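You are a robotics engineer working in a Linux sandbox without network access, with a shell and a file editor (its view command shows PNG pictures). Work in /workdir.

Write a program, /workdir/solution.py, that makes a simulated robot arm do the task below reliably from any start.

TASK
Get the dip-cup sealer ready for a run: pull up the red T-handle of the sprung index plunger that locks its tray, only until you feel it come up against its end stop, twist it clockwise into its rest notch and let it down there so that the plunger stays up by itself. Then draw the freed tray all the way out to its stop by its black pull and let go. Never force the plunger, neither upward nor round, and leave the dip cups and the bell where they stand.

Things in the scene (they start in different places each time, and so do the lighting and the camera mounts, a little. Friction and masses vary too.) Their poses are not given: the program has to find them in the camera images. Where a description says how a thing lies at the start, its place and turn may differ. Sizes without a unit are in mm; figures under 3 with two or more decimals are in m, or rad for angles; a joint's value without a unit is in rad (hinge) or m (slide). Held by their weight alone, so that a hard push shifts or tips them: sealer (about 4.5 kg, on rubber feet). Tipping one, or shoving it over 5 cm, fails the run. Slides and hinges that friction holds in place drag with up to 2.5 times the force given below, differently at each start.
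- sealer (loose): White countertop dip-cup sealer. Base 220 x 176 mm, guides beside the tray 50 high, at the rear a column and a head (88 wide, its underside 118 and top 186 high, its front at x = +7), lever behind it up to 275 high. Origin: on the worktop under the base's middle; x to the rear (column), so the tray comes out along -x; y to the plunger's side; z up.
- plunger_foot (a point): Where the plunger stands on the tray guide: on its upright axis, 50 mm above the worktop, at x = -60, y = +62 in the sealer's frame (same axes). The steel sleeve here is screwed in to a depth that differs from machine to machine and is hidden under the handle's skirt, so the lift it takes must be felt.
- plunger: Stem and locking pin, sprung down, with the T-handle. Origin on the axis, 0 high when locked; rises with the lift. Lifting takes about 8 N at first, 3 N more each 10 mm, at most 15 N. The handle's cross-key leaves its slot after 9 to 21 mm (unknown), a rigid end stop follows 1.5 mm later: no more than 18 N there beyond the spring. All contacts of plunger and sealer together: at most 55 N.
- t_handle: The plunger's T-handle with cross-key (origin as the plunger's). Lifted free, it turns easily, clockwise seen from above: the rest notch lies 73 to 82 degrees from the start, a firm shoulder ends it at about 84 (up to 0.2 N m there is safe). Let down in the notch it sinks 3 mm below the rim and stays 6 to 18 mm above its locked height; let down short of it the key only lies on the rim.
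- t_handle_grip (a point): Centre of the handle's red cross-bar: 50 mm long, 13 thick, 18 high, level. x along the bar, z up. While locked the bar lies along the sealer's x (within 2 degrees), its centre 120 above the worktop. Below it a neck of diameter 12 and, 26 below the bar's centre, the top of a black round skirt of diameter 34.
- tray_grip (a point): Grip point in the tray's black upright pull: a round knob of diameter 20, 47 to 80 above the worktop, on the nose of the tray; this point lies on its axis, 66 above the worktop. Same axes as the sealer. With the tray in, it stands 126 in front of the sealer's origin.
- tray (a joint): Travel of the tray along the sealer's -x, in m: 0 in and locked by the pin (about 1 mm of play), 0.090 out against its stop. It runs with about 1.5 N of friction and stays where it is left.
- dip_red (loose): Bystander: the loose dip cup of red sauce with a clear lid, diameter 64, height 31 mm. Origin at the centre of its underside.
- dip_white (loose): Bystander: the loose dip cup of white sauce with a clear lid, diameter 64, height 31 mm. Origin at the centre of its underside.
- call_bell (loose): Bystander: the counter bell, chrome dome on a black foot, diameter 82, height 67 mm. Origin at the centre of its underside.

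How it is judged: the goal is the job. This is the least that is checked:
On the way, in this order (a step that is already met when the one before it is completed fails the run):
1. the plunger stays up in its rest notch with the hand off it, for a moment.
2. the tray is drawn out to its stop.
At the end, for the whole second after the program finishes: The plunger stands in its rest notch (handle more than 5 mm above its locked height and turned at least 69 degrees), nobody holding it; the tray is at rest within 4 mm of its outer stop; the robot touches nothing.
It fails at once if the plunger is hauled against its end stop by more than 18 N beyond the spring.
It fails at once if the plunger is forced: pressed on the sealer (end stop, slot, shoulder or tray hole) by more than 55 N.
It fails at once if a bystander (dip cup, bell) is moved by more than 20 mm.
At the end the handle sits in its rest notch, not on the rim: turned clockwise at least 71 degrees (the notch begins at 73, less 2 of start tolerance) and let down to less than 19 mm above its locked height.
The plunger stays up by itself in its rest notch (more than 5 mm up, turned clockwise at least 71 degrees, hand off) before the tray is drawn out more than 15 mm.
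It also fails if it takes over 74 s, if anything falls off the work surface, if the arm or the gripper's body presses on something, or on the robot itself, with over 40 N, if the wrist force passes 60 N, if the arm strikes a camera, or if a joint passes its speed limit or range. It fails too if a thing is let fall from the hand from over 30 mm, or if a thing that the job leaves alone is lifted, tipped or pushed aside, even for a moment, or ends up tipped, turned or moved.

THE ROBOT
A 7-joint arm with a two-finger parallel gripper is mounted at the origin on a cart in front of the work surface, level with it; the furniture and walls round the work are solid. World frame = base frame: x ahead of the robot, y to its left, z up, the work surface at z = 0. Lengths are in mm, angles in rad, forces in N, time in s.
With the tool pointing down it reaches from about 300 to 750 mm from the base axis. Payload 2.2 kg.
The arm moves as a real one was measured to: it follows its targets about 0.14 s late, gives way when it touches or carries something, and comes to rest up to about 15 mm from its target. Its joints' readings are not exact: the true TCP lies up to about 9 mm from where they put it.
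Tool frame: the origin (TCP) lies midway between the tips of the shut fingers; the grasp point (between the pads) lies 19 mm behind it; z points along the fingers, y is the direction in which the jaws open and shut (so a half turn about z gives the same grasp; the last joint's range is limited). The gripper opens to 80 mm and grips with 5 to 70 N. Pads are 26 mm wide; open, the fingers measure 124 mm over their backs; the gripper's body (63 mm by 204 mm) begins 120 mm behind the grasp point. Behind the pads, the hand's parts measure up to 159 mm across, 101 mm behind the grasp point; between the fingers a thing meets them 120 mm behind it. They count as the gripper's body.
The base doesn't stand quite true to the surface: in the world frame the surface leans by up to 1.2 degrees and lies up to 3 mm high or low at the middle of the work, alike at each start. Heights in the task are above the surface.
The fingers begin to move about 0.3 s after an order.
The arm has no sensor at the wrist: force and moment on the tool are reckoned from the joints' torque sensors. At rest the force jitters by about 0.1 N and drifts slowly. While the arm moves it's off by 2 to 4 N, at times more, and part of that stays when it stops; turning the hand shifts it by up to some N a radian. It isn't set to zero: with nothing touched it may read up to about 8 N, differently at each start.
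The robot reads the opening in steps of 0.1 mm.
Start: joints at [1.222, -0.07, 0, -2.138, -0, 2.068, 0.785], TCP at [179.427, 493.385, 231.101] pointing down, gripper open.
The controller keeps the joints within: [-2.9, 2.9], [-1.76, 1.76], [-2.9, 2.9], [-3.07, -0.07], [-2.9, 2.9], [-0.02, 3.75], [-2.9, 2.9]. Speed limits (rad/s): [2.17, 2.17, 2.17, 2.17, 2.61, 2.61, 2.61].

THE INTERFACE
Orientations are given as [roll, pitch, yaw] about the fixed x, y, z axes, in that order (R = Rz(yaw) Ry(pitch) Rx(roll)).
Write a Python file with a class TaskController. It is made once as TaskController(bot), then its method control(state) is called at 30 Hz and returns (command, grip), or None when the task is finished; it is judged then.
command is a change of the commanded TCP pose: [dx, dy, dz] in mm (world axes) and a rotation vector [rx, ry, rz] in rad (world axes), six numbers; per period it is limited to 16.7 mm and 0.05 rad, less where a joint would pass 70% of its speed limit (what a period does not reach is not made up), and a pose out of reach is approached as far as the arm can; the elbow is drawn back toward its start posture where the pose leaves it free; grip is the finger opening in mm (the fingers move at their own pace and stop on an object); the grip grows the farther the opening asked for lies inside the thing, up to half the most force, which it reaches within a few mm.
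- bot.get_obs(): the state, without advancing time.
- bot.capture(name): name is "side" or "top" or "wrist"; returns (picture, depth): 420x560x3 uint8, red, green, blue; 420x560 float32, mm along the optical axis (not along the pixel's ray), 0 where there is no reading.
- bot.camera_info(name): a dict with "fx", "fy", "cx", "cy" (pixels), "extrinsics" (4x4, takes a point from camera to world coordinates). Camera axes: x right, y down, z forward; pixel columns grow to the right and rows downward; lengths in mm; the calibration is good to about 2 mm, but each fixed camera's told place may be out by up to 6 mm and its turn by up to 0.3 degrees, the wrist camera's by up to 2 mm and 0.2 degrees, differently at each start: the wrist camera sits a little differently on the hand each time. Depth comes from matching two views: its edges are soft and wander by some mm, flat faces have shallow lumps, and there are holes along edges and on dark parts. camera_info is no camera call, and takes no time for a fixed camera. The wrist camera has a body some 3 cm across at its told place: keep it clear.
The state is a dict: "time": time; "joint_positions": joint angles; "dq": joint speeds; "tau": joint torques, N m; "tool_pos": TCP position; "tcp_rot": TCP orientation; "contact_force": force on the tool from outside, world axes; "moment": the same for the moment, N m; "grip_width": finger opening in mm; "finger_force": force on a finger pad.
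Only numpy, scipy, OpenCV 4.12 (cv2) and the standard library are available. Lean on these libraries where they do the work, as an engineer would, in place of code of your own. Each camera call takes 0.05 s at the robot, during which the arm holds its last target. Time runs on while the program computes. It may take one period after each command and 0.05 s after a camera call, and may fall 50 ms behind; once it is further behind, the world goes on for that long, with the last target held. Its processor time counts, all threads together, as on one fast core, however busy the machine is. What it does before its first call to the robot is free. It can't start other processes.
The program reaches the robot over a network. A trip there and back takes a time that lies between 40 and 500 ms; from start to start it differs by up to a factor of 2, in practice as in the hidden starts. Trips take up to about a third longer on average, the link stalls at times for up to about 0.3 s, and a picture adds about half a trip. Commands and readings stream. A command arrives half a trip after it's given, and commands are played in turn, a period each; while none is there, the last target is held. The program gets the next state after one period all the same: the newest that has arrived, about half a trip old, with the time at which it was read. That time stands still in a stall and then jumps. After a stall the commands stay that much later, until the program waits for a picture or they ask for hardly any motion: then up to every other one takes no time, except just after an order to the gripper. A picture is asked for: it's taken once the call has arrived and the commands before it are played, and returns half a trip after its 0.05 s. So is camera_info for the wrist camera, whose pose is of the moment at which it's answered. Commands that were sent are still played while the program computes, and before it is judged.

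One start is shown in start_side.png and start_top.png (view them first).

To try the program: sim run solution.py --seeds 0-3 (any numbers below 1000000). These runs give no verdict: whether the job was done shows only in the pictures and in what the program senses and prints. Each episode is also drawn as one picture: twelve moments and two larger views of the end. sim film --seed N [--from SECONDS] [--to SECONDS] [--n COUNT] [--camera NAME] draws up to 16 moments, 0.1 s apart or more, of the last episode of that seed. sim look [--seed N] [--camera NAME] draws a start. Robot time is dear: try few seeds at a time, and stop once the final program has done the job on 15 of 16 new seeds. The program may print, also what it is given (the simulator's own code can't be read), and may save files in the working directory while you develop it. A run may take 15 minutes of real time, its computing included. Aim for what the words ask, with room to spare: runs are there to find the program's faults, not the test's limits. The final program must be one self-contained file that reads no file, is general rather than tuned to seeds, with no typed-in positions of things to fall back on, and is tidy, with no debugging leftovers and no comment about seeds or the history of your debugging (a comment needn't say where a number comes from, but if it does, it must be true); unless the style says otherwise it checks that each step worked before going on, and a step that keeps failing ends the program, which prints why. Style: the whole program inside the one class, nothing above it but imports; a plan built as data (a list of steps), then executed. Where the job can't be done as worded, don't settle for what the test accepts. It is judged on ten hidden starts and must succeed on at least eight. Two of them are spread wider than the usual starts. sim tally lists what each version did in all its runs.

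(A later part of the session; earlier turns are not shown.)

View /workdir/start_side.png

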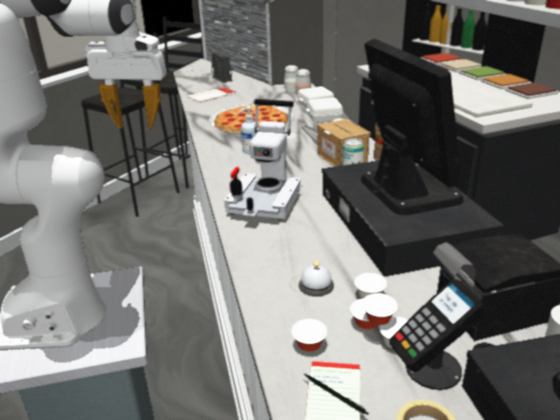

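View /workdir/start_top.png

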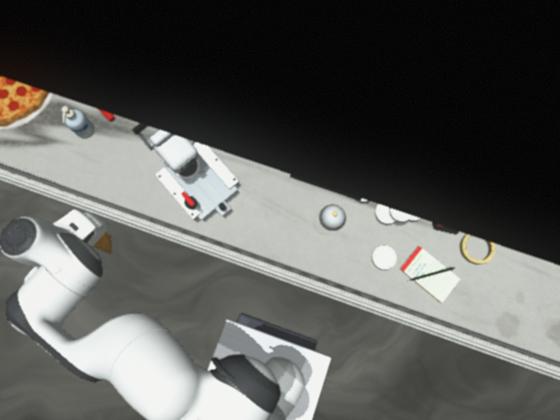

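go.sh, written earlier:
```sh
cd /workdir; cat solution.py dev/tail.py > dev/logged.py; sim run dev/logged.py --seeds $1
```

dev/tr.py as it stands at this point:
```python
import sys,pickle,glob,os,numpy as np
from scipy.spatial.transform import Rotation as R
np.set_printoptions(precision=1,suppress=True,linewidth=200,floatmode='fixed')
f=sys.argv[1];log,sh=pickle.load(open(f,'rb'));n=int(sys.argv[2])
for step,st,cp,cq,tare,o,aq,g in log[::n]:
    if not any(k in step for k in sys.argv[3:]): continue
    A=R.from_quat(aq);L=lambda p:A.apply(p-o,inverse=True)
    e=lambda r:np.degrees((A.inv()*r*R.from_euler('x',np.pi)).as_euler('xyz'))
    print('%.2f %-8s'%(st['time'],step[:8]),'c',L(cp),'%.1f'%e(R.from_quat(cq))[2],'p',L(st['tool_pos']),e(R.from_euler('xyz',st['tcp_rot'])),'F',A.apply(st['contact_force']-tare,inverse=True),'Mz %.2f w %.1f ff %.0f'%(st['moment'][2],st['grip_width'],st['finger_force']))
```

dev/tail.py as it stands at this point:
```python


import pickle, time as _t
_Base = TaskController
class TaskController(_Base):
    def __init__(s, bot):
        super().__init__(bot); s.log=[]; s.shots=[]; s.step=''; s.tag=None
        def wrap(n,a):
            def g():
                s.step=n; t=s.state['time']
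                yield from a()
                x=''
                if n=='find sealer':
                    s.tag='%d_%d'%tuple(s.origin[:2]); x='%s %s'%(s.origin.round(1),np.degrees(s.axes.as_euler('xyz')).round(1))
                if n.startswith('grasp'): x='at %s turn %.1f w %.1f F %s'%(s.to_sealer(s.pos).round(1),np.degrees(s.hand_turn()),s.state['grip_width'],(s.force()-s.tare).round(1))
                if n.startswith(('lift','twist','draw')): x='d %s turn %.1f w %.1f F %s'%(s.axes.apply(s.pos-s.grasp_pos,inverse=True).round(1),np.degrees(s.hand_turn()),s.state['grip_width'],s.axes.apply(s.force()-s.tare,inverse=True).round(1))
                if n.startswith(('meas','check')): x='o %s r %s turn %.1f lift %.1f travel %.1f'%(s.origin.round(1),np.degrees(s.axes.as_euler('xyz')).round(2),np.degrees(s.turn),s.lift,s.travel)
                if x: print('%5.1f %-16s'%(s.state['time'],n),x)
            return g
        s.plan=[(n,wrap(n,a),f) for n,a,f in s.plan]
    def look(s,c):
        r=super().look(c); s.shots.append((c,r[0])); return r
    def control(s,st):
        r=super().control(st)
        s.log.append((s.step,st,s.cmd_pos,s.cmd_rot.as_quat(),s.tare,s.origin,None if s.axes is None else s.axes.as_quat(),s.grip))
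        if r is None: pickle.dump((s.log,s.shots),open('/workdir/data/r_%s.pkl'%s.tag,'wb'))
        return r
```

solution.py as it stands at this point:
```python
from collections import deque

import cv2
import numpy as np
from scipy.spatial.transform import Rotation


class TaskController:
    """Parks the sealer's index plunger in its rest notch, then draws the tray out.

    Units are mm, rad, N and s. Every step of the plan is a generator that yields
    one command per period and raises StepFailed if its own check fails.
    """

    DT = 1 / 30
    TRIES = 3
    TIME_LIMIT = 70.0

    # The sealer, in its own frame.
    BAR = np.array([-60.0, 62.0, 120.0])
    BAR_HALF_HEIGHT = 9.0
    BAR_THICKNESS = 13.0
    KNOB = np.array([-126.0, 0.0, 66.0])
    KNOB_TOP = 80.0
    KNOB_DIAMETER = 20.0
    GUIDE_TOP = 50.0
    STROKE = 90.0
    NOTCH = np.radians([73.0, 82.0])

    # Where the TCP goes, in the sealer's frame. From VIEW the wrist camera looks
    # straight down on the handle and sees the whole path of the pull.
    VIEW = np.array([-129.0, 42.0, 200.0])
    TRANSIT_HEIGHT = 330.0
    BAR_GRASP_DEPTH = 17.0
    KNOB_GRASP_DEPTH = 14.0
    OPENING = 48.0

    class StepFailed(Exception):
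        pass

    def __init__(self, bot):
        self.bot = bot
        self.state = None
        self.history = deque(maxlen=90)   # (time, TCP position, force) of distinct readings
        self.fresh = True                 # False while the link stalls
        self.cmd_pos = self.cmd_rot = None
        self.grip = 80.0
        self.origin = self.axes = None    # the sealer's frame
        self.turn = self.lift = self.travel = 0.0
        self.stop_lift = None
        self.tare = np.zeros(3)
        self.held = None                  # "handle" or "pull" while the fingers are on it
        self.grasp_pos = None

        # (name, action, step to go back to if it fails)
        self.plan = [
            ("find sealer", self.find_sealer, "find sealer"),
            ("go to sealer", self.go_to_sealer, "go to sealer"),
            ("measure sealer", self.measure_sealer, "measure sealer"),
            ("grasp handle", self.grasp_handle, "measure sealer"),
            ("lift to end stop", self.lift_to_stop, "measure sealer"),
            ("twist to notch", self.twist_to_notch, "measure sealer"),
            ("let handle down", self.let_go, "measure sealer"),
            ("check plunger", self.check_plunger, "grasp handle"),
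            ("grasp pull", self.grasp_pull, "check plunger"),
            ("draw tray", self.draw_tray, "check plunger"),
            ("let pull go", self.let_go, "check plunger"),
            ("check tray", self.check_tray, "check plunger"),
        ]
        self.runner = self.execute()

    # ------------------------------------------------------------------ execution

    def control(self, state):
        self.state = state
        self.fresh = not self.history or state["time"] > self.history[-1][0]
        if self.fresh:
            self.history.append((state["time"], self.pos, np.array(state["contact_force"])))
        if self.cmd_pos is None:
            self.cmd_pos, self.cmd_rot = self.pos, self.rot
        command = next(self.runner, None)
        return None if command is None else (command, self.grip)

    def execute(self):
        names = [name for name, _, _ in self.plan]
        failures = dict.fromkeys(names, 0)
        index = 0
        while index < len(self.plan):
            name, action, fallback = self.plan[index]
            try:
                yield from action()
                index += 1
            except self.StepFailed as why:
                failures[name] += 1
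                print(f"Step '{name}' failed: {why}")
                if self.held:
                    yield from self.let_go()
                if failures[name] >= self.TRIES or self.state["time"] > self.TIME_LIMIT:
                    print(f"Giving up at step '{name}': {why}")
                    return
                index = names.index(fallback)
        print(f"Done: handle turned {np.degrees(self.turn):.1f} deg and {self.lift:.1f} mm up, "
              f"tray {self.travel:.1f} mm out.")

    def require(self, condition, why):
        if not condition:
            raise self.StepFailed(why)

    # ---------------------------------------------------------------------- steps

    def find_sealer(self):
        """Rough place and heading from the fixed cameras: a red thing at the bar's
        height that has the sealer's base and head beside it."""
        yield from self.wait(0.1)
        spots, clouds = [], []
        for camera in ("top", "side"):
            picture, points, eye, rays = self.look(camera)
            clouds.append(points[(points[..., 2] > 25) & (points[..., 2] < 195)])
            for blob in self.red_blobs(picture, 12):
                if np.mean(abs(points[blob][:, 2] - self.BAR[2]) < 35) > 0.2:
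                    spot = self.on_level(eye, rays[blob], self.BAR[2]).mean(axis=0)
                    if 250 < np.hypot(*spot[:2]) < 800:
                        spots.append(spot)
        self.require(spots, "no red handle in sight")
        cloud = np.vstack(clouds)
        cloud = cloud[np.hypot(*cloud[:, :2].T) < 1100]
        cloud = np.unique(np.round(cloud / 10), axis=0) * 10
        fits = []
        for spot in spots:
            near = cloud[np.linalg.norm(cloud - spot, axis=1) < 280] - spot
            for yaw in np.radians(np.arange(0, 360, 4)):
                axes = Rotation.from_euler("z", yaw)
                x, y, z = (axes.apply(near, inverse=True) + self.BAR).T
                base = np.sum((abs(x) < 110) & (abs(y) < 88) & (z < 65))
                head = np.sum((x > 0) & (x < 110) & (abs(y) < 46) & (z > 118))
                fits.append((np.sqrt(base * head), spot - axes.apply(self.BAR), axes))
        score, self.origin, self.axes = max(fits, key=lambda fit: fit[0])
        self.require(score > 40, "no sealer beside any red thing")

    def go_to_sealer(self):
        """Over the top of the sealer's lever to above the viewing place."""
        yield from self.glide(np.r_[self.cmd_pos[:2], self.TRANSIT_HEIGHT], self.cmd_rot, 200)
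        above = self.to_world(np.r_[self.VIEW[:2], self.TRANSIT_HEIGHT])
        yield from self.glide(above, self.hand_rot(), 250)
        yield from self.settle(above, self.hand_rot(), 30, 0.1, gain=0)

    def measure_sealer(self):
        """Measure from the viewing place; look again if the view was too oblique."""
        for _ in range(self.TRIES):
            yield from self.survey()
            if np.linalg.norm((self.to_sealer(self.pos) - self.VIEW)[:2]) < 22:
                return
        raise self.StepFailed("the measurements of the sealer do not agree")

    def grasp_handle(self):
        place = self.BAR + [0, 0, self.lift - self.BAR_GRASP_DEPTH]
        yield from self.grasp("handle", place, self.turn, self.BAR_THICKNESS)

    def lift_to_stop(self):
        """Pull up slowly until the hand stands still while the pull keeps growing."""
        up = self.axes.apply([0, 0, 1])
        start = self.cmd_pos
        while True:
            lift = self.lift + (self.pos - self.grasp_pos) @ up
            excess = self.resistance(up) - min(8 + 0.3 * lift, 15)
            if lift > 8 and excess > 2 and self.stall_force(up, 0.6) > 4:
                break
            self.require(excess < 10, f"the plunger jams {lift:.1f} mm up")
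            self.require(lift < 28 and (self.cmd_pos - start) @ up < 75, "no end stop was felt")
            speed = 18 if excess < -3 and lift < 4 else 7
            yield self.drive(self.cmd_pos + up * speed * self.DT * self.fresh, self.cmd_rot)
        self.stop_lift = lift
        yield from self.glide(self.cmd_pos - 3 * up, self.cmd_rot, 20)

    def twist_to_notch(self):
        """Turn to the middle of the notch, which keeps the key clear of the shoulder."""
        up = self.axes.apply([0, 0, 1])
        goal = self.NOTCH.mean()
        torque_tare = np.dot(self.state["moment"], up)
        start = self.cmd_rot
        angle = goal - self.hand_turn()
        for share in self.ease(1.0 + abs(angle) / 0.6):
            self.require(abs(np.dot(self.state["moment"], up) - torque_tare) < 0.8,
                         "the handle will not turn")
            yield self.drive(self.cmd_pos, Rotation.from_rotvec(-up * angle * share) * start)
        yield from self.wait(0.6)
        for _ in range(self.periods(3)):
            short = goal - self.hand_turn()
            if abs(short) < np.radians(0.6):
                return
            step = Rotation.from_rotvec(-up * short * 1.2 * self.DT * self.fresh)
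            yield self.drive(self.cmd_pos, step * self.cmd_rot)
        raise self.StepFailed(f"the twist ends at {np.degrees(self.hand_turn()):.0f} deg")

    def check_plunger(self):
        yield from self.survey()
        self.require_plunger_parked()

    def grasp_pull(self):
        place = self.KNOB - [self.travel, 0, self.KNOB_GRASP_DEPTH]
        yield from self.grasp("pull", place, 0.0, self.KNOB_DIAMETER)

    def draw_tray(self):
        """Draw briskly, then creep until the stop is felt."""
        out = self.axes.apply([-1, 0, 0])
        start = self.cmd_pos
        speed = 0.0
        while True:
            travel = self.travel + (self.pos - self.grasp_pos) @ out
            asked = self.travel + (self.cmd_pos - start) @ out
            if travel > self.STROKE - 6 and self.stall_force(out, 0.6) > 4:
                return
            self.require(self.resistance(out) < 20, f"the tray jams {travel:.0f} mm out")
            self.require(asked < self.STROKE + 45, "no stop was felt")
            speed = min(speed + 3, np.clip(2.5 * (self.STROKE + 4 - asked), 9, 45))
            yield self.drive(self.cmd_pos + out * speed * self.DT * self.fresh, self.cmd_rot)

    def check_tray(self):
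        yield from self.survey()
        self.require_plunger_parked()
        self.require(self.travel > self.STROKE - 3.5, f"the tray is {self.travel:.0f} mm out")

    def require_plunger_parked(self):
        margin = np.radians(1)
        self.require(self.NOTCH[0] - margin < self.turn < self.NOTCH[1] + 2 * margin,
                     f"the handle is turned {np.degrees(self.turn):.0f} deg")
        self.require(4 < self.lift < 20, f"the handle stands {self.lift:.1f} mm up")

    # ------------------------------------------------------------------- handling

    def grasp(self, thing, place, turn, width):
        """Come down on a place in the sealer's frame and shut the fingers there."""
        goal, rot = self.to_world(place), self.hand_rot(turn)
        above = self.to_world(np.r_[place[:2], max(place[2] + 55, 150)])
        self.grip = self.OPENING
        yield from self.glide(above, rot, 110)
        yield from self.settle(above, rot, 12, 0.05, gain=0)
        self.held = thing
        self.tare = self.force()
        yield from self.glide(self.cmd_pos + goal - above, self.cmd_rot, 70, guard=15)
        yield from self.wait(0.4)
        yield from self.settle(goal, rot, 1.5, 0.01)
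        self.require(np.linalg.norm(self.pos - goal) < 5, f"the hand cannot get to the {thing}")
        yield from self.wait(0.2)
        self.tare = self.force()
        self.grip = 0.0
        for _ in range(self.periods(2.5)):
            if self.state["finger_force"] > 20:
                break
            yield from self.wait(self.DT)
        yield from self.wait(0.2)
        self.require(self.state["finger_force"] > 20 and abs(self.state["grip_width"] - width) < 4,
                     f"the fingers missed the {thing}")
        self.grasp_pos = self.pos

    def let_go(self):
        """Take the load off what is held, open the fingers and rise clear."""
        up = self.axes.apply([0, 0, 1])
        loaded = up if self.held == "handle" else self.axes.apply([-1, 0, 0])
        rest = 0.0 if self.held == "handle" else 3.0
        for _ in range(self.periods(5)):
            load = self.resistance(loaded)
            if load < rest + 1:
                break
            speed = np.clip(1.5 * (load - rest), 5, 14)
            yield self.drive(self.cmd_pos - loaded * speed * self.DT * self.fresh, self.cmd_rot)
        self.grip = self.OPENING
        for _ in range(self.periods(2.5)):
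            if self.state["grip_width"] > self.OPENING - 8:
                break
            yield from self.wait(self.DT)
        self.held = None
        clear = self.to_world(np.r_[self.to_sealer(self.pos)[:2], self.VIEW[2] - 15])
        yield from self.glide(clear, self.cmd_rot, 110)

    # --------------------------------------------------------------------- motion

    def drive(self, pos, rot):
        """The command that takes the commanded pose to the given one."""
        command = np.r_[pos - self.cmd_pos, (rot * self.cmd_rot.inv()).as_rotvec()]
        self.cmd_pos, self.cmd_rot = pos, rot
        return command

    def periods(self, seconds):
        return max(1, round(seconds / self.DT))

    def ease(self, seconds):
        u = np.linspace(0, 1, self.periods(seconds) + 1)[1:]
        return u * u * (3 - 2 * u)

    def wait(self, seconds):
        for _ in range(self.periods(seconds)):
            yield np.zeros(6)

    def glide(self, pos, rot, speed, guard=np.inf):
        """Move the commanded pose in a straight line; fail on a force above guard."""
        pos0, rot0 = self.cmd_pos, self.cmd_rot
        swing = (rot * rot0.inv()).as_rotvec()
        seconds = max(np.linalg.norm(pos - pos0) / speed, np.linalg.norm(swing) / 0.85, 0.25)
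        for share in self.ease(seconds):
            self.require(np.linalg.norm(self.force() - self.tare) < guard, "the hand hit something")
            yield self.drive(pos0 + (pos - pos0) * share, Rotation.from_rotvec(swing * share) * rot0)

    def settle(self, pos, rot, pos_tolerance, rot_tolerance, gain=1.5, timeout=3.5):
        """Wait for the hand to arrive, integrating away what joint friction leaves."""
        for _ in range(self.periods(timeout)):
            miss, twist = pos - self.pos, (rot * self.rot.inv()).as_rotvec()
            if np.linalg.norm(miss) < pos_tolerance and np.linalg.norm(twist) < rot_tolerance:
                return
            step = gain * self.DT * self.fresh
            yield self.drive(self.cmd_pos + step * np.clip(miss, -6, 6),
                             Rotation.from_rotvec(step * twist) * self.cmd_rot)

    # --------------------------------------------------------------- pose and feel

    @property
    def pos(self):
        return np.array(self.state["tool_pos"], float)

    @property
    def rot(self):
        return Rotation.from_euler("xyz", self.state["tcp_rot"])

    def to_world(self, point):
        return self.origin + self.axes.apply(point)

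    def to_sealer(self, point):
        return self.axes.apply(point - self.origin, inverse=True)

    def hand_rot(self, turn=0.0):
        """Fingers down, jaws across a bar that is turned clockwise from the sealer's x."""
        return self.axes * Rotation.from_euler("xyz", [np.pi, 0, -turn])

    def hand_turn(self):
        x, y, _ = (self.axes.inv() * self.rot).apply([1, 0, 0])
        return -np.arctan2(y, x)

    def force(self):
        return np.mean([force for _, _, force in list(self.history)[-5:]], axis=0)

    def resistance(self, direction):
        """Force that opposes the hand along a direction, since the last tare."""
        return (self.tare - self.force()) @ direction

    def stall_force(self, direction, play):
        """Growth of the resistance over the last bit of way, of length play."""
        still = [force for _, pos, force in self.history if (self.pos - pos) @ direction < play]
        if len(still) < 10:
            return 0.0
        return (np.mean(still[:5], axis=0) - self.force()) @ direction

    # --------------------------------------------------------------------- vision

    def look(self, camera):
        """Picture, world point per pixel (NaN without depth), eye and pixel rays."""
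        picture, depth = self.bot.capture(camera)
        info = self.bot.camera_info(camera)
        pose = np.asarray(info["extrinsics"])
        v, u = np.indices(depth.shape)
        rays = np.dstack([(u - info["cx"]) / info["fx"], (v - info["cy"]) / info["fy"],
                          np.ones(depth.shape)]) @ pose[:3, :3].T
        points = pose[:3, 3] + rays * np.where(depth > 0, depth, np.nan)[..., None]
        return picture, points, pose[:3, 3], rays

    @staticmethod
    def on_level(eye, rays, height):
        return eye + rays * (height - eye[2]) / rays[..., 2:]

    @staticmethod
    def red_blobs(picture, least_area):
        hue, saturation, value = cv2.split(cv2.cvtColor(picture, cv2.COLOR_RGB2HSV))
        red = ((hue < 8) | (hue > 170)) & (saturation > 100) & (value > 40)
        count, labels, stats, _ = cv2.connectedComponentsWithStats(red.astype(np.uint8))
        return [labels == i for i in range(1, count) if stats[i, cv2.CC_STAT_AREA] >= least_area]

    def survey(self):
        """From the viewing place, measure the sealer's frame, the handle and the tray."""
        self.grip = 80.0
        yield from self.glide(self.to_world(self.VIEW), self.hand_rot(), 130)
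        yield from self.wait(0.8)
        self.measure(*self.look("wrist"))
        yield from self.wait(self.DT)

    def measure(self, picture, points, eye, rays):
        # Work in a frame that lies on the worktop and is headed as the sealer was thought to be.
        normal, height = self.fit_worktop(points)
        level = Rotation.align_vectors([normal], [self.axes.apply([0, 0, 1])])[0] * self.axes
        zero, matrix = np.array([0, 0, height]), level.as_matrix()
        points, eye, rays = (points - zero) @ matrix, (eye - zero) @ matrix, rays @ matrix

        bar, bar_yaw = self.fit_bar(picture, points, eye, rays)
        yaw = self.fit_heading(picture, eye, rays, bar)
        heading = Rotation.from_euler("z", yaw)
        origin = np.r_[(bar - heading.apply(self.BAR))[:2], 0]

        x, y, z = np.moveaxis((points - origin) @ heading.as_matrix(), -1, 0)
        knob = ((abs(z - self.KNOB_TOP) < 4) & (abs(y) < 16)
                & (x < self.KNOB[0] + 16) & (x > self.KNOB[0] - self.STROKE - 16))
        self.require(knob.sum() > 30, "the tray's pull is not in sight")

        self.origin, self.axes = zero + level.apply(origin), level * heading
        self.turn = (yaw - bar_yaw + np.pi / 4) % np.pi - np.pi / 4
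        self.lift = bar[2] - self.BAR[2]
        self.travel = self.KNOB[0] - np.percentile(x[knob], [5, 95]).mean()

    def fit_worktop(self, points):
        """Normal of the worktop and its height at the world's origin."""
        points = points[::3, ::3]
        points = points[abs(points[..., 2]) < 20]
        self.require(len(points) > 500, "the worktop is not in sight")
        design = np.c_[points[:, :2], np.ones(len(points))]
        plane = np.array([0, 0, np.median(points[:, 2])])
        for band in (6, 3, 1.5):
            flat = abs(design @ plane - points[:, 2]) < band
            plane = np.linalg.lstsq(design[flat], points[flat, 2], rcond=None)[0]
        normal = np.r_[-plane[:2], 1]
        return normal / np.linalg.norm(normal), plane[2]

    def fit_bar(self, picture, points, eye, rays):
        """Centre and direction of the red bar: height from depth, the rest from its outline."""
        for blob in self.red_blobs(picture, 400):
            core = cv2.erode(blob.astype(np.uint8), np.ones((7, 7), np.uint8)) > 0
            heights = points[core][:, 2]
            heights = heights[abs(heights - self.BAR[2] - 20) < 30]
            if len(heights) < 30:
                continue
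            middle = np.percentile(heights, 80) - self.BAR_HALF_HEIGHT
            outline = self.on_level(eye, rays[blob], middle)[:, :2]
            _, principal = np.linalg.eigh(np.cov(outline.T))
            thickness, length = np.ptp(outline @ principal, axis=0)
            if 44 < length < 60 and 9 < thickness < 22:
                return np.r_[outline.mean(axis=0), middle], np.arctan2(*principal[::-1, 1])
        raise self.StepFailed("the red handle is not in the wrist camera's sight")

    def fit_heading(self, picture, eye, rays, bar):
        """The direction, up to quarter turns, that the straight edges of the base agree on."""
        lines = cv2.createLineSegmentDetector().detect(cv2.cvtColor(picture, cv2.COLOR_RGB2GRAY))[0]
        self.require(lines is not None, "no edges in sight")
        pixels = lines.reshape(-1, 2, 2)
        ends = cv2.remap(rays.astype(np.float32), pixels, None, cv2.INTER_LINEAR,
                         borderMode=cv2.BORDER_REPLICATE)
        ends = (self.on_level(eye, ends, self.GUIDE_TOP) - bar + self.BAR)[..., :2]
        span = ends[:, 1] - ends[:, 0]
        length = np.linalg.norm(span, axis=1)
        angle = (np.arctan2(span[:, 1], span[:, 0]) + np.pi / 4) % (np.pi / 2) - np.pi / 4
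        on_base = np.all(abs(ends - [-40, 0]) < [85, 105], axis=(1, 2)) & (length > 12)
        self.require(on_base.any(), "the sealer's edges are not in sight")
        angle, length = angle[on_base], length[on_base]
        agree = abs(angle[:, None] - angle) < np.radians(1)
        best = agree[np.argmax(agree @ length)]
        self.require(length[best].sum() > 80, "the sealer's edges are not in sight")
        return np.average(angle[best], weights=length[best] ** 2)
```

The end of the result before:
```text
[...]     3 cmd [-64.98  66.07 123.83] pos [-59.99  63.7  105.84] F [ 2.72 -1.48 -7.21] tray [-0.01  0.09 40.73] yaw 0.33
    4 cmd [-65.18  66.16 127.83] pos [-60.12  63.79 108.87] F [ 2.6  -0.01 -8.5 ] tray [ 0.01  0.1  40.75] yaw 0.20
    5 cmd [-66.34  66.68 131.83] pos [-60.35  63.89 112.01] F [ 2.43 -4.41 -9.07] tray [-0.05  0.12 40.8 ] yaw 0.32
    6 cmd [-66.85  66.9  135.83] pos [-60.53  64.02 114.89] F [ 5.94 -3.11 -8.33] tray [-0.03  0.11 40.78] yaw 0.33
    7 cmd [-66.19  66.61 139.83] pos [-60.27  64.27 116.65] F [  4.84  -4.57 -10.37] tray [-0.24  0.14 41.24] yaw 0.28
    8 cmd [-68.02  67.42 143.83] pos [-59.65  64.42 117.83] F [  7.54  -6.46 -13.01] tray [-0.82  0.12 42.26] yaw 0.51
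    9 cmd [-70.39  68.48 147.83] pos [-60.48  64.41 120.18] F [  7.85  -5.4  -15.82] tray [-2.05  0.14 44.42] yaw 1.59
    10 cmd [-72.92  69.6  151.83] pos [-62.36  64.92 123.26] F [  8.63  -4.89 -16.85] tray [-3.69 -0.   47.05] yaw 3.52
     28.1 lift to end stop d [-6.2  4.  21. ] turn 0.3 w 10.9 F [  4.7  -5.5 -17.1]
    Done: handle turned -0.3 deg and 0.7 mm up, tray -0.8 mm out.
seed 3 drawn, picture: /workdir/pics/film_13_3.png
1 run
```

```bash
cd /workdir; sed -i "s/'Mz %.2f w %.1f ff %.0f'%(st\['moment'\]\[2\],/'M %.2f %.2f %.2f w %.1f ff %.0f'%(*A.apply(st['moment'],inverse=True),/; s/'%.1f'%e(R.from_quat(cq))\[2\]/e(R.from_quat(cq))/" dev/tr.py; python3 dev/tr.py $(ls -t data/r_*|head -1) 8 grasp lift | tail -62
```

```text
5.72 grasp ha c [-125.0   47.2  193.7] [ 0.9 -0.1  0.4] p [-135.4   46.1  200.8] [0.8 0.5 0.2] F [ 1.5 -1.1 -0.7] M -0.06 -0.07 -0.04 w 80.0 ff 0
5.97 grasp ha c [-89.8  55.2 174.7] [ 0.4 -0.1  0.3] p [-132.7   46.7  200.2] [0.8 0.3 0.2] F [ 0.0 -1.4 -0.2] M -0.09 0.06 -0.05 w 80.0 ff 0
6.24 grasp ha c [-61.6  61.6 159.6] [ 0.0 -0.0  0.3] p [-107.2   52.4  188.0] [ 0.3 -0.1  1.3] F [-0.5 -0.5  2.8] M -0.04 -0.05 -0.02 w 67.6 ff 0
6.52 grasp ha c [-60.0  62.0 158.7] [-0.0  0.0  0.3] p [-75.7  60.9 164.4] [-0.2  0.4  1.3] F [ 1.2 -0.1 -0.2] M 0.03 -0.11 -0.01 w 48.4 ff 0
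6.78 grasp ha c [-60.0  62.0 147.4] [-0.0  0.0  0.3] p [-67.7  64.3 155.1] [-0.1  0.7  1.4] F [-1.2 -0.4  0.5] M -0.00 -0.03 -0.01 w 48.0 ff 0
7.05 grasp ha c [-60.0  62.0 121.1] [-0.0  0.0  0.3] p [-66.0  62.9 154.8] [-0.2  0.5  1.3] F [-2.2 -0.2  0.7] M 0.03 0.05 -0.02 w 48.0 ff 0
7.32 grasp ha c [-60.0  62.0 104.0] [-0.0  0.0  0.3] p [-62.9  60.7 135.8] [-0.3  0.3  1.3] F [-0.7  0.4 -0.4] M 0.06 -0.01 0.02 w 48.0 ff 0
7.58 grasp ha c [-60.0  62.0 103.7] [-0.0  0.0  0.3] p [-62.4  61.8 109.5] [-0.1  0.6  1.3] F [-2.2 -1.5 -0.1] M -0.07 0.02 -0.06 w 48.0 ff 0
7.85 grasp ha c [-59.7  62.0 103.8] [-0.0 -0.1  0.1] p [-61.8  62.2 103.4] [0.1 0.7 1.4] F [-0.3 -0.6 -0.2] M -0.01 -0.08 -0.02 w 48.0 ff 0
8.12 grasp ha c [-59.0  61.9 103.9] [-0.0 -0.4 -0.3] p [-61.6  62.1 103.5] [0.1 0.6 1.3] F [-0.9 -0.5  0.0] M -0.01 -0.05 -0.02 w 48.0 ff 0
8.38 grasp ha c [-58.6  62.0 103.9] [-0.1 -0.6 -0.7] p [-60.7  61.6 103.8] [0.1 0.4 1.0] F [-1.1 -1.2 -0.9] M -0.05 0.02 -0.05 w 48.0 ff 0
8.65 grasp ha c [-58.5  62.1 103.9] [-0.1 -0.6 -0.8] p [-59.9  61.2 104.0] [0.1 0.1 0.7] F [-0.4 -0.8 -1.7] M -0.01 0.01 -0.02 w 48.0 ff 0
8.92 grasp ha c [-58.5  62.1 103.9] [-0.1 -0.6 -0.8] p [-59.5  61.0 104.1] [0.0 0.0 0.5] F [0.3 0.5 0.1] M 0.05 -0.04 0.02 w 48.0 ff 0
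9.18 grasp ha c [-58.5  62.1 103.9] [-0.1 -0.6 -0.8] p [-59.4  61.0 104.2] [0.0 0.0 0.5] F [0.4 0.3 0.1] M 0.05 -0.05 0.02 w 48.0 ff 0
9.44 grasp ha c [-58.5  62.1 103.9] [-0.1 -0.6 -0.8] p [-59.4  61.0 104.2] [0.0 0.0 0.4] F [0.4 0.5 0.1] M 0.06 -0.04 0.03 w 35.6 ff 0
9.71 grasp ha c [-58.5  62.1 103.9] [-0.1 -0.6 -0.8] p [-58.7  62.4 103.8] [ 0.2 -0.0  0.4] F [-3.1  4.2  9.0] M 1.29 0.71 0.01 w 10.8 ff 35
10.52 lift to  c [-58.6  62.2 104.0] [-0.1 -0.7 -0.8] p [-58.6  62.5 103.8] [0.2 0.0 0.4] F [-3.0  3.6  8.5] M 1.19 0.71 0.00 w 10.8 ff 35
10.78 lift to  c [-59.5  62.8 105.8] [-0.1 -1.6 -0.7] p [-58.6  62.5 103.8] [0.2 0.0 0.4] F [-2.9  3.6  8.4] M 1.16 0.70 0.01 w 10.8 ff 35
11.06 lift to  c [-61.2  63.8 108.8] [-0.0 -3.0 -0.5] p [-58.8  62.6 103.9] [ 0.3 -0.2 -0.1] F [-2.7  2.8  6.9] M 0.84 0.68 0.01 w 10.8 ff 35
11.32 lift to  c [-63.0  64.8 112.1] [-0.0 -4.5 -0.3] p [-59.0  63.1 104.0] [ 0.6 -0.9 -0.6] F [-2.4  0.9  1.9] M 0.33 0.63 -0.01 w 10.8 ff 35
11.58 lift to  c [-64.4  65.7 114.7] [-0.0 -5.8 -0.1] p [-59.4  63.4 104.1] [ 0.6 -2.5 -0.5] F [-0.3  0.9 -0.3] M 0.06 0.23 0.02 w 10.8 ff 35
11.85 lift to  c [-65.0  66.1 115.8] [-0.0 -6.3 -0.0] p [-59.8  63.6 104.2] [ 0.6 -3.9 -0.3] F [ 1.0 -0.4 -3.0] M -0.22 -0.05 -0.02 w 10.8 ff 35
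12.12 lift to  c [-65.0  66.1 115.8] [-0.0 -6.3 -0.0] p [-59.9  63.8 104.3] [ 0.6 -4.7 -0.1] F [ 2.4 -1.5 -4.1] M -0.41 -0.19 -0.08 w 10.8 ff 35
12.39 lift to  c [-65.0  66.1 115.8] [-0.0 -6.3 -0.0] p [-59.8  63.9 104.3] [ 0.5 -4.8 -0.1] F [ 2.2 -1.7 -4.1] M -0.47 -0.11 -0.07 w 10.8 ff 35
13.20 lift to  c [-65.0  66.1 117.8] [-0.0 -6.3 -0.0] p [-59.9  63.8 104.3] [ 0.6 -4.8 -0.1] F [ 2.4 -1.1 -4.3] M -0.41 -0.13 -0.04 w 10.8 ff 35
13.46 lift to  c [-65.0  66.1 119.8] [-0.0 -6.3  0.0] p [-59.9  63.8 104.3] [ 0.6 -4.8 -0.1] F [ 2.6 -1.1 -5.5] M -0.40 -0.16 -0.03 w 10.8 ff 35
13.72 lift to  c [-65.0  66.1 119.8] [-0.0 -6.3  0.0] p [-60.0  63.8 104.4] [ 0.6 -4.8 -0.1] F [ 3.4 -1.4 -6.9] M -0.44 -0.26 -0.05 w 10.8 ff 35
13.99 lift to  c [-65.0  66.1 119.8] [-0.0 -6.3  0.0] p [-60.0  63.8 104.4] [ 0.6 -4.8 -0.1] F [ 3.6 -1.3 -6.6] M -0.42 -0.29 -0.05 w 10.8 ff 35
14.81 lift to  c [-65.0  66.1 122.8] [-0.0 -6.3  0.0] p [-60.0  63.7 104.4] [ 0.6 -4.9 -0.1] F [ 3.8 -1.0 -6.8] M -0.40 -0.31 -0.03 w 10.8 ff 35
15.07 lift to  c [-65.0  66.1 123.8] [-0.0 -6.3  0.0] p [-60.0  63.7 104.7] [ 0.6 -4.9 -0.1] F [ 2.7 -0.5 -7.9] M -0.29 -0.22 -0.02 w 10.8 ff 35
15.34 lift to  c [-65.0  66.1 123.8] [-0.0 -6.3  0.0] p [-60.0  63.7 105.7] [ 0.5 -4.9 -0.1] F [ 3.1 -1.1 -6.8] M -0.33 -0.29 -0.05 w 10.8 ff 35
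16.15 lift to  c [-65.0  66.1 124.1] [-0.0 -6.3  0.0] p [-60.0  63.7 105.8] [ 0.5 -4.9 -0.1] F [ 2.8 -1.8 -7.0] M -0.39 -0.28 -0.08 w 10.8 ff 35
16.42 lift to  c [-65.2  66.2 127.5] [-0.0 -6.3  0.0] p [-60.0  63.7 105.9] [ 0.5 -4.9 -0.1] F [ 2.7 -1.7 -6.9] M -0.39 -0.28 -0.08 w 10.8 ff 35
16.68 lift to  c [-65.2  66.2 127.8] [-0.0 -6.3  0.0] p [-60.1  63.7 107.3] [ 0.5 -5.0 -0.1] F [ 2.9 -0.4 -8.3] M -0.39 -0.30 -0.01 w 10.8 ff 35
16.94 lift to  c [-65.2  66.2 127.8] [-0.0 -6.3  0.0] p [-60.1  63.8 108.9] [ 0.4 -5.0 -0.1] F [ 2.5  0.1 -8.6] M -0.37 -0.29 0.02 w 10.8 ff 35
17.74 lift to  c [-65.4  66.3 128.7] [-0.0 -6.3  0.0] p [-60.1  63.8 108.9] [ 0.4 -5.0 -0.1] F [ 3.0  0.0 -8.3] M -0.37 -0.34 -0.01 w 10.8 ff 35
18.01 lift to  c [-66.3  66.7 131.8] [-0.0 -6.3  0.0] p [-60.2  63.8 108.9] [ 0.4 -5.0 -0.1] F [ 3.2 -0.1 -8.4] M -0.41 -0.40 0.01 w 10.8 ff 35
18.28 lift to  c [-66.3  66.7 131.8] [-0.0 -6.3  0.0] p [-60.3  63.9 110.8] [ 0.4 -5.0 -0.1] F [ 2.5 -3.5 -7.7] M -0.70 -0.50 -0.16 w 10.8 ff 35
18.55 lift to  c [-66.3  66.7 131.8] [-0.0 -6.3  0.0] p [-60.4  63.9 112.0] [ 0.4 -5.1 -0.1] F [ 2.4 -4.5 -9.1] M -0.76 -0.45 -0.19 w 10.8 ff 35
19.35 lift to  c [-66.5  66.8 133.3] [-0.0 -6.3  0.0] p [-60.4  63.9 112.0] [ 0.4 -5.1 -0.1] F [ 2.5 -4.3 -9.0] M -0.75 -0.46 -0.20 w 10.8 ff 35
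19.62 lift to  c [-66.8  66.9 135.8] [-0.0 -6.3  0.0] p [-60.4  63.9 112.1] [ 0.4 -5.1 -0.1] F [ 2.5 -4.5 -9.4] M -0.82 -0.50 -0.20 w 10.8 ff 35
19.88 lift to  c [-66.8  66.9 135.8] [-0.0 -6.3  0.0] p [-60.5  64.0 114.2] [ 0.3 -5.1 -0.1] F [ 5.2 -4.7 -8.4] M -0.89 -0.77 -0.18 w 10.8 ff 35
20.14 lift to  c [-66.8  66.9 135.8] [-0.0 -6.3  0.0] p [-60.5  64.0 114.9] [ 0.3 -5.2 -0.1] F [ 6.0 -3.1 -8.4] M -0.82 -0.83 -0.10 w 10.8 ff 35
20.96 lift to  c [-66.4  66.7 138.3] [-0.0 -6.3  0.0] p [-60.5  64.0 114.9] [ 0.3 -5.1 -0.1] F [ 5.9 -3.0 -8.4] M -0.81 -0.83 -0.10 w 10.8 ff 35
21.23 lift to  c [-66.2  66.6 139.8] [-0.0 -6.3  0.0] p [-60.5  64.1 115.2] [ 0.3 -5.2 -0.1] F [ 5.3 -3.0 -8.1] M -0.89 -0.83 -0.11 w 10.8 ff 35
21.48 lift to  c [-66.2  66.6 139.8] [-0.0 -6.3  0.0] p [-60.3  64.3 116.7] [ 0.2 -5.2 -0.1] F [  5.0  -4.5 -10.4] M -1.15 -0.89 -0.17 w 10.8 ff 35
21.76 lift to  c [-66.2  66.6 139.9] [-0.0 -6.3  0.0] p [-60.3  64.3 116.7] [ 0.2 -5.2 -0.1] F [  4.9  -4.6 -10.3] M -1.12 -0.89 -0.17 w 10.8 ff 35
22.57 lift to  c [-67.6  67.2 142.9] [-0.0 -6.3  0.0] p [-60.3  64.3 116.7] [ 0.2 -5.2 -0.1] F [  5.0  -4.6 -10.2] M -1.11 -0.90 -0.18 w 10.8 ff 35
22.83 lift to  c [-68.0  67.4 143.8] [-0.0 -6.3  0.0] p [-60.2  64.3 117.1] [ 0.2 -5.2 -0.0] F [  6.8  -4.3 -12.1] M -1.18 -1.26 -0.16 w 10.8 ff 35
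23.10 lift to  c [-68.0  67.4 143.8] [-0.0 -6.3  0.0] p [-59.6  64.4 117.8] [ 0.2 -5.3  0.0] F [  7.4  -6.4 -12.9] M -1.41 -1.37 -0.25 w 10.8 ff 35
23.90 lift to  c [-68.2  67.5 144.0] [-0.0 -6.3  0.0] p [-59.6  64.4 117.8] [ 0.2 -5.3  0.0] F [  7.5  -6.5 -12.9] M -1.40 -1.37 -0.25 w 10.8 ff 35
24.17 lift to  c [-69.9  68.3 147.0] [-0.0 -6.3  0.0] p [-59.7  64.4 117.8] [ 0.2 -5.3  0.0] F [  7.4  -6.4 -13.0] M -1.39 -1.38 -0.25 w 10.8 ff 35
24.43 lift to  c [-70.4  68.5 147.8] [-0.0 -6.3  0.0] p [-59.7  64.5 118.5] [ 0.1 -5.3  0.0] F [  8.7  -6.0 -14.5] M -1.54 -1.57 -0.21 w 10.8 ff 35
24.70 lift to  c [-70.4  68.5 147.8] [-0.0 -6.3  0.0] p [-60.3  64.4 120.1] [ 0.2 -5.3 -0.0] F [  7.9  -5.6 -14.9] M -1.55 -1.46 -0.19 w 10.8 ff 35
25.50 lift to  c [-70.5  68.5 148.0] [-0.0 -6.3  0.0] p [-60.5  64.4 120.2] [ 0.2 -5.3 -0.1] F [  8.0  -5.3 -15.8] M -1.53 -1.45 -0.19 w 10.8 ff 35
25.77 lift to  c [-72.3  69.3 150.8] [-0.0 -6.3  0.0] p [-60.5  64.4 120.2] [ 0.2 -5.3 -0.1] F [  8.1  -5.3 -15.8] M -1.54 -1.45 -0.18 w 10.8 ff 35
26.04 lift to  c [-72.9  69.6 151.8] [-0.0 -6.3  0.0] p [-60.9  64.6 120.9] [ 0.2 -5.3 -0.1] F [  7.9  -5.1 -16.8] M -1.62 -1.47 -0.17 w 10.8 ff 35
26.30 lift to  c [-72.9  69.6 151.8] [-0.0 -6.3  0.0] p [-62.2  64.9 123.0] [ 0.3 -5.3 -0.2] F [  8.4  -4.5 -17.5] M -1.61 -1.35 -0.14 w 10.8 ff 35
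26.57 lift to  c [-72.9  69.6 151.9] [-0.0 -6.3  0.0] p [-62.4  64.9 123.3] [ 0.3 -5.3 -0.2] F [  8.6  -4.9 -16.9] M -1.62 -1.41 -0.16 w 10.8 ff 35
27.38 lift to  c [-73.7  70.0 155.2] [-0.0 -6.3  0.0] p [-62.4  64.9 123.2] [ 0.3 -5.3 -0.2] F [  8.5  -5.0 -16.9] M -1.64 -1.40 -0.16 w 10.8 ff 35
27.63 lift to  c [-73.9  70.0 155.8] [-0.0 -6.3  0.0] p [-62.4  65.1 123.9] [ 0.3 -5.3 -0.2] F [  8.2  -5.4 -18.6] M -1.71 -1.40 -0.18 w 10.8 ff 35
27.91 lift to  c [-73.9  70.0 155.8] [-0.0 -6.3  0.0] p [-64.6  66.4 124.8] [ 0.6 -5.1 -0.3] F [  4.9  -5.6 -16.9] M -1.69 -1.12 -0.21 w 10.9 ff 35
```

```bash
cd /workdir; python3 - <<'E'
import re
s=open('solution.py').read()
def sub(name,nxt,new):
    global s
    a=s.index('    def %s('%name); b=s.index(nxt,a+10)
    s=s[:a]+new+s[b:]
def rep(a,b):
    global s
    assert s.count(a)==1,(a,s.count(a)); s=s.replace(a,b)
rep('''    TIME_LIMIT = 70.0
''','''    LAST_RETRY_TIME = 56.0
''')
rep('self.TIME_LIMIT','self.LAST_RETRY_TIME')
rep('''    OPENING = 48.0
''','''    OPENING = 48.0

    # A straight pull on the handle rocks the sealer backward. The pull therefore leans
    # forward (mm of offset per N of spring force, capped short of dragging the sealer),
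    # and the hand pitches forward so that the pads press the sealer's front down.
    LEAN = np.array([-1.25, 0.6, 0.0])
    LEAN_FORCE_CAP = 12.5
    PITCH = np.radians(-4.0)
    RISE_PER_ROCK = 1.2     # what rocking adds to the handle's height, per mm it moves back

    STALL = 4.0             # command beyond a standstill that counts as feeling a stop
''')
rep('''        self.history = deque(maxlen=90)   # (time, TCP position, force) of distinct readings
''','''        self.forces = deque(maxlen=6)
''')
rep('''        self.stop_lift = None
''','')
rep('''        self.state = state
        self.fresh = not self.history or state["time"] > self.history[-1][0]
        if self.fresh:
            self.history.append((state["time"], self.pos, np.array(state["contact_force"])))
''','''        self.fresh = self.state is None or state["time"] > self.state["time"]
        self.state = state
        if self.fresh:
            self.forces.append(np.array(state["contact_force"]))
''')
sub('lift_to_stop','    def check_plunger','''    def lift_to_stop(self):
        """Pull up slowly until the handle stands still although the pull grows."""
        up = self.axes.apply([0, 0, 1])
        rot = self.hand_rot(self.hand_turn(), self.PITCH)
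        start = self.to_sealer(self.bar_in_hand())
        foremost = start[0]

        def felt_lift():
            nonlocal foremost
            x, _, z = self.to_sealer(self.bar_in_hand())
            foremost = min(foremost, x)
            return self.lift + z - start[2] - self.RISE_PER_ROCK * (x - foremost)

        def target(lift, asked):
            lean = self.LEAN * min(self.spring(lift) + 0.5, self.LEAN_FORCE_CAP)
            return self.grasp_pos + self.axes.apply(lean) + asked * up

        asked, trace = 14.0, []
        yield from self.glide(target(self.lift, asked), rot, 22)
        while True:
            lift = felt_lift()
            excess = self.resistance(up) - self.spring(lift)
            trace.append((asked, lift))
            free_of_slot = lift > max(9.5, self.lift + 1)
            if free_of_slot and excess > 6:
                return
            if free_of_slot and excess > -2 and self.stalled(trace):
                yield from self.wait(0.45)
                if felt_lift() - lift < 0.8:
                    return
            self.require(excess < 9, f"the plunger jams {lift:.1f} mm up")
            self.require(lift < 36 and asked < 75, "no end stop was felt")
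            asked += (12 if lift < 5 else 6) * self.DT
            yield self.drive(target(lift, asked), rot)

    def twist_to_notch(self):
        """Turn to the middle of the notch, which keeps the key clear of the shoulder."""
        goal = self.NOTCH.mean()
        torque_tare = self.state["moment"][2]

        def turn_to(turn, seconds):
            start = self.hand_turn(self.cmd_rot)
            for share in self.ease(seconds):
                self.require(abs(self.state["moment"][2] - torque_tare) < 0.7,
                             "the handle will not turn")
                yield self.drive(self.cmd_pos,
                                 self.hand_rot(start + (turn - start) * share, self.PITCH))
            yield from self.wait(0.45)

        yield from turn_to(goal - np.radians(5), 2.4)
        self.follow_heading()
        yield from self.wait(self.DT)
        for _ in range(self.TRIES):
            yield from turn_to(self.hand_turn(self.cmd_rot) + goal - self.hand_turn(), 0.5)
            if abs(goal - self.hand_turn()) < np.radians(1.2):
                return
        raise self.StepFailed(f"the twist ends at {np.degrees(self.hand_turn()):.0f} deg")

''')
sub('draw_tray','    def check_tray','''    def draw_tray(self):
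        """Draw briskly, then creep until the stop is felt."""
        out = self.axes.apply([-1, 0, 0])
        asked, speed, trace = self.travel, 0.0, []
        while True:
            travel = self.travel + (self.pos - self.grasp_pos) @ out
            trace.append((asked, travel))
            if travel > self.STROKE - 5:
                if self.stalled(trace) or travel > self.STROKE + 4:
                    return
            else:
                self.require(self.resistance(out) < 13, f"the tray jams {travel:.0f} mm out")
            self.require(asked < self.STROKE + 40, "no stop was felt")
            speed = min(speed + 3, np.clip(3 * (self.STROKE + 6 - asked), 8, 45))
            asked += speed * self.DT
            yield self.drive(self.cmd_pos + out * speed * self.DT, self.cmd_rot)

''')
rep('''        yield from self.settle(goal, rot, 1.5, 0.01)
''','''        yield from self.settle(goal, rot, np.array([1.5, 1.5, 2.5]), 0.012)
''')
rep('np.linalg.norm(self.pos - goal) < 5','np.linalg.norm(self.pos - goal) < 6')
sub('let_go','        self.grip = self.OPENING\n        for _','''    def let_go(self):
        """Take the load off what is held, open the fingers and rise clear."""
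        # The handle is set down; the pull is left drawn just against its stop.
        rest = self.axes.apply([0, 0, -6] if self.held == "handle" else [-4, 0, 0])
        rot = self.hand_rot(self.hand_turn()) if self.held == "handle" else self.cmd_rot
        yield from self.glide(self.pos + rest, rot, 22)
        for _ in range(self.TRIES):
            yield from self.wait(0.35)
            if np.linalg.norm(self.pos + rest - self.cmd_pos) < 3:
                break
            yield from self.glide(self.pos + rest, rot, 18)
''')
sub('settle','    # ------','''    def settle(self, pos, rot, pos_tolerance, rot_tolerance, gain=1.8, timeout=3.5):
        """Wait for the hand to arrive, integrating away what joint friction leaves."""
        for _ in range(self.periods(timeout)):
            miss, twist = pos - self.pos, (rot * self.rot.inv()).as_rotvec()
            if np.all(abs(miss) < pos_tolerance) and np.all(abs(twist) < rot_tolerance):
                return
            step = gain * self.DT * self.fresh
            yield self.drive(self.cmd_pos + step * np.clip(miss, -6, 6),
                             Rotation.from_rotvec(step * twist) * self.cmd_rot)

''')
sub('hand_rot','    # ------','''    def hand_rot(self, turn=0.0, pitch=0.0):
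        """Fingers down, jaws across a bar that is turned clockwise from the sealer's x."""
        return self.axes * Rotation.from_euler("xzy", [np.pi, -turn, pitch])

    def hand_turn(self, rot=None):
        """The turn of a bar that lies between the jaws."""
        x, y, _ = (self.axes.inv() * (self.rot if rot is None else rot)).apply([0, -1, 0])
        return np.arctan2(x, y)

    def bar_in_hand(self):
        return self.pos + self.rot.apply([0, 0, -self.BAR_GRASP_DEPTH])

    def force(self):
        return np.mean(self.forces, axis=0)

    def resistance(self, direction):
        """Force that opposes the hand along a direction, since the last tare."""
        return (self.tare - self.force()) @ direction

    @staticmethod
    def spring(lift):
        return min(8 + 0.3 * lift, 15)

    def stalled(self, trace):
        """Whether the command has run on while the hand stood; trace holds (asked, reached)."""
        asked, reached = np.array(trace).T
        return asked[-1] - asked[np.argmax(reached > reached[-1] - 0.7)] > self.STALL

''')
rep('''    def measure(self, picture''','''    def follow_heading(self):
        """Measure the sealer's heading anew: the pull on the handle may have slewed it."""
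        picture, _, eye, rays = self.look("wrist")
        rays = rays @ self.axes.as_matrix()
        bar = self.to_world(self.BAR)
        yaw = self.fit_heading(picture, self.to_sealer(eye), rays, self.BAR)
        self.require(abs(yaw) < np.radians(10), "the sealer has slewed round")
        self.axes = self.axes * Rotation.from_euler("z", yaw)
        self.origin = bar - self.axes.apply(self.BAR)

    def measure(self, picture''')
open('solution.py','w').write(s)

t=open('dev/tail.py').read()
t=t.replace("r=super().look(c);","""r=super().look(c)
        if s.held:
            L=(r[1]-s.origin)@s.axes.as_matrix(); x,y,z=np.moveaxis(L,-1,0)
            k=(abs(y)<40)&(x>-90)&(x<-10)&(z<60)&(z>30);Q=L[k];A=np.c_[Q[:,0]+60,Q[:,1]-62,np.ones(len(Q))];w=abs(Q[:,2]-np.median(Q[:,2]))<4
            for b in (3,1.5,1):
                p=np.linalg.lstsq(A[w],Q[w,2],rcond=None)[0];w=abs(A@p-Q[:,2])<b
            print('      held look: tilt %.1f %.1f rise %.1f slew %.1f truelift %.1f'%(*np.degrees(p[:2]),p[2]-40.5,np.degrees(s.fit_heading(r[0],s.to_sealer(r[2]),r[3]@s.axes.as_matrix(),s.BAR)),s.axes.apply(s.pos-s.grasp_pos,inverse=True)[2]-p[2]+40.5))
       """).replace("import pickle,","np.set_printoptions(suppress=True)\nimport pickle,")
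open('dev/tail.py','w').write(t)
E
bash dev/go.sh 1-4
```

```text
seed 1: ran (39.73 s, 0.06 s of it while the program computed)
  peaks (forces smoothed over 0.04 s; joint_speed as a share of its limit): {'wrist_N': 18.41, 'joint_speed': 0.52}
  printed:
      0.0 find sealer      [486.6 364.3   0. ] [ 0.  0. 80.]
      4.9 measure sealer   o [499.1 355.    1.5] r [-0.99  0.07 79.08] turn -0.2 lift 0.6 travel -0.9
      8.9 grasp handle     at [-58.5  61.6 102.8] turn -0.4 w 10.8 F [-3.1 -1.7  3.5]
     13.9 lift to end stop d [-1.9  1.3 15.7] turn -0.1 w 10.8 F [  8.6  -2.6 -15.1]
          held look: tilt -0.4 0.1 rise 1.0 slew 0.2 truelift 14.8
     18.2 twist to notch   d [-2.4  0.7 15.7] turn 77.3 w 11.0 F [  5.8   5.3 -17.2]
     25.3 check plunger    o [498.7 354.2   1.3] r [-1.    0.11 78.99] turn 76.9 lift 10.1 travel -1.5
     29.2 grasp pull       at [-124.5    0.6   51.8] turn 0.6 w 16.8 F [ 1.2 -0.3 -1.3]
     33.3 draw tray        d [-90.7   0.1  -0.7] turn 0.2 w 16.8 F [3.4 5.  3.9]
     38.3 check tray       o [498.5 354.7   1.3] r [-0.99  0.09 79.03] turn 76.9 lift 10.0 travel 88.5
    Done: handle turned 76.9 deg and 10.0 mm up, tray 88.5 mm out.
seed 2: ran (40.88 s, 0.05 s of it while the program computed)
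  peaks (forces smoothed over 0.04 s; joint_speed as a share of its limit): {'wrist_N': 19.23, 'joint_speed': 0.5}
  printed:
      0.0 find sealer      [539.2 299.1   0. ] [ 0.  0. 64.]
      4.9 measure sealer   o [545.5 291.7  -0. ] r [-1.11 -0.25 61.67] turn 0.5 lift 1.3 travel -0.3
      8.9 grasp handle     at [-57.9  63.4 103.3] turn 0.4 w 10.8 F [-2.1 -2.4  4.5]
     14.9 lift to end stop d [-2.2  1.6 19.3] turn 0.7 w 10.8 F [ 10.1  -5.3 -16. ]
          held look: tilt -0.7 0.2 rise 1.7 slew 0.5 truelift 17.9
     19.2 twist to notch   d [-3.5  0.5 19.6] turn 77.3 w 11.0 F [  8.2  -1.2 -16.2]
     26.3 check plunger    o [544.7 290.2  -0.2] r [-1.13 -0.2  62.18] turn 77.2 lift 14.3 travel -1.2
     30.1 grasp pull       at [-124.9    2.1   51.4] turn 0.4 w 16.8 F [-4.3 -1.   2.9]
     34.5 draw tray        d [-90.5  -0.5  -0.3] turn 0.2 w 16.8 F [4.9 3.4 1. ]
     39.4 check tray       o [544.9 290.9  -0.1] r [-1.1  -0.21 62.52] turn 77.3 lift 14.1 travel 89.3
    Done: handle turned 77.3 deg and 14.1 mm up, tray 89.3 mm out.
seed 3: ran (39.9 s, 0.05 s of it while the program computed)
  peaks (forces smoothed over 0.04 s; joint_speed as a share of its limit): {'wrist_N': 18.08, 'joint_speed': 0.51}
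  printed:
      0.0 find sealer      [482.4 189.9   0. ] [ 0.  0. 72.]
      5.5 measure sealer   o [490.7 191.3   1.8] r [-0.96  0.16 71.52] turn -0.3 lift 0.8 travel -1.5
      9.6 grasp handle     at [-58.8  62.4 103.9] turn -0.4 w 10.8 F [-4.3 -0.3  7.3]
     13.9 lift to end stop d [-2.3  1.9 13.3] turn -0.3 w 10.8 F [  9.8  -2.7 -15. ]
          held look: tilt -0.4 0.1 rise 1.2 slew 0.6 truelift 12.4
     18.3 twist to notch   d [-3.9  1.3 13.5] turn 77.4 w 11.1 F [  5.7  -6.2 -14.1]
     25.3 check plunger    o [489.3 187.7   1.6] r [-1.02  0.27 72.4 ] turn 77.3 lift 7.5 travel -1.5
     29.6 grasp pull       at [-124.1    1.7   52. ] turn 0.1 w 16.7 F [-2.   1.2  7.4]
     33.5 draw tray        d [-90.8  -0.1  -0.8] turn -0.2 w 16.7 F [7.  4.8 6.7]
     38.4 check tray       o [488.9 190.    1.9] r [-0.89  0.11 72.64] turn 77.4 lift 7.5 travel 88.7
    Done: handle turned 77.4 deg and 7.5 mm up, tray 88.7 mm out.
seed 4: ran (41.29 s, 0.07 s of it while the program computed)
  peaks (forces smoothed over 0.04 s; joint_speed as a share of its limit): {'wrist_N': 19.43, 'joint_speed': 0.52}
  printed:
      0.0 find sealer      [551.9 284.    0. ] [ 0.  0. 64.]
      5.0 measure sealer   o [565.6 282.4   0.4] r [-1.   -0.16 61.81] turn -0.4 lift 0.8 travel -0.5
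      9.1 grasp handle     at [-57.9  62.7 102.5] turn -0.4 w 10.8 F [-4.3 -3.   5.3]
     15.1 lift to end stop d [-2.5  1.5 18.9] turn -0.1 w 10.8 F [  7.1  -3.1 -14.5]
          held look: tilt -0.1 0.1 rise 0.6 slew -0.0 truelift 18.4
     19.3 twist to notch   d [-4.2 -0.7 19. ] turn 77.4 w 11.0 F [ 11.2  -1.2 -15.8]
     26.5 check plunger    o [565.2 281.5   0.3] r [-1.01 -0.14 61.69] turn 77.0 lift 13.8 travel -0.7
     30.3 grasp pull       at [-124.8    2.1   51.5] turn 0.6 w 16.8 F [-2.5 -1.   4.3]
     34.9 draw tray        d [-90.6   0.3  -0.4] turn 0.3 w 16.8 F [3.7 2.8 2.7]
     39.8 check tray       o [565.2 281.9   0.3] r [-1.   -0.13 61.71] turn 77.0 lift 13.6 travel 88.1
    Done: handle turned 77.0 deg and 13.6 mm up, tray 88.1 mm out.
seed 1 drawn, picture: /workdir/pics/film_17_1.png
seed 2 drawn, picture: /workdir/pics/film_17_2.png
seed 3 drawn, picture: /workdir/pics/film_17_3.png
seed 4 drawn, picture: /workdir/pics/film_17_4.png
4 run
```

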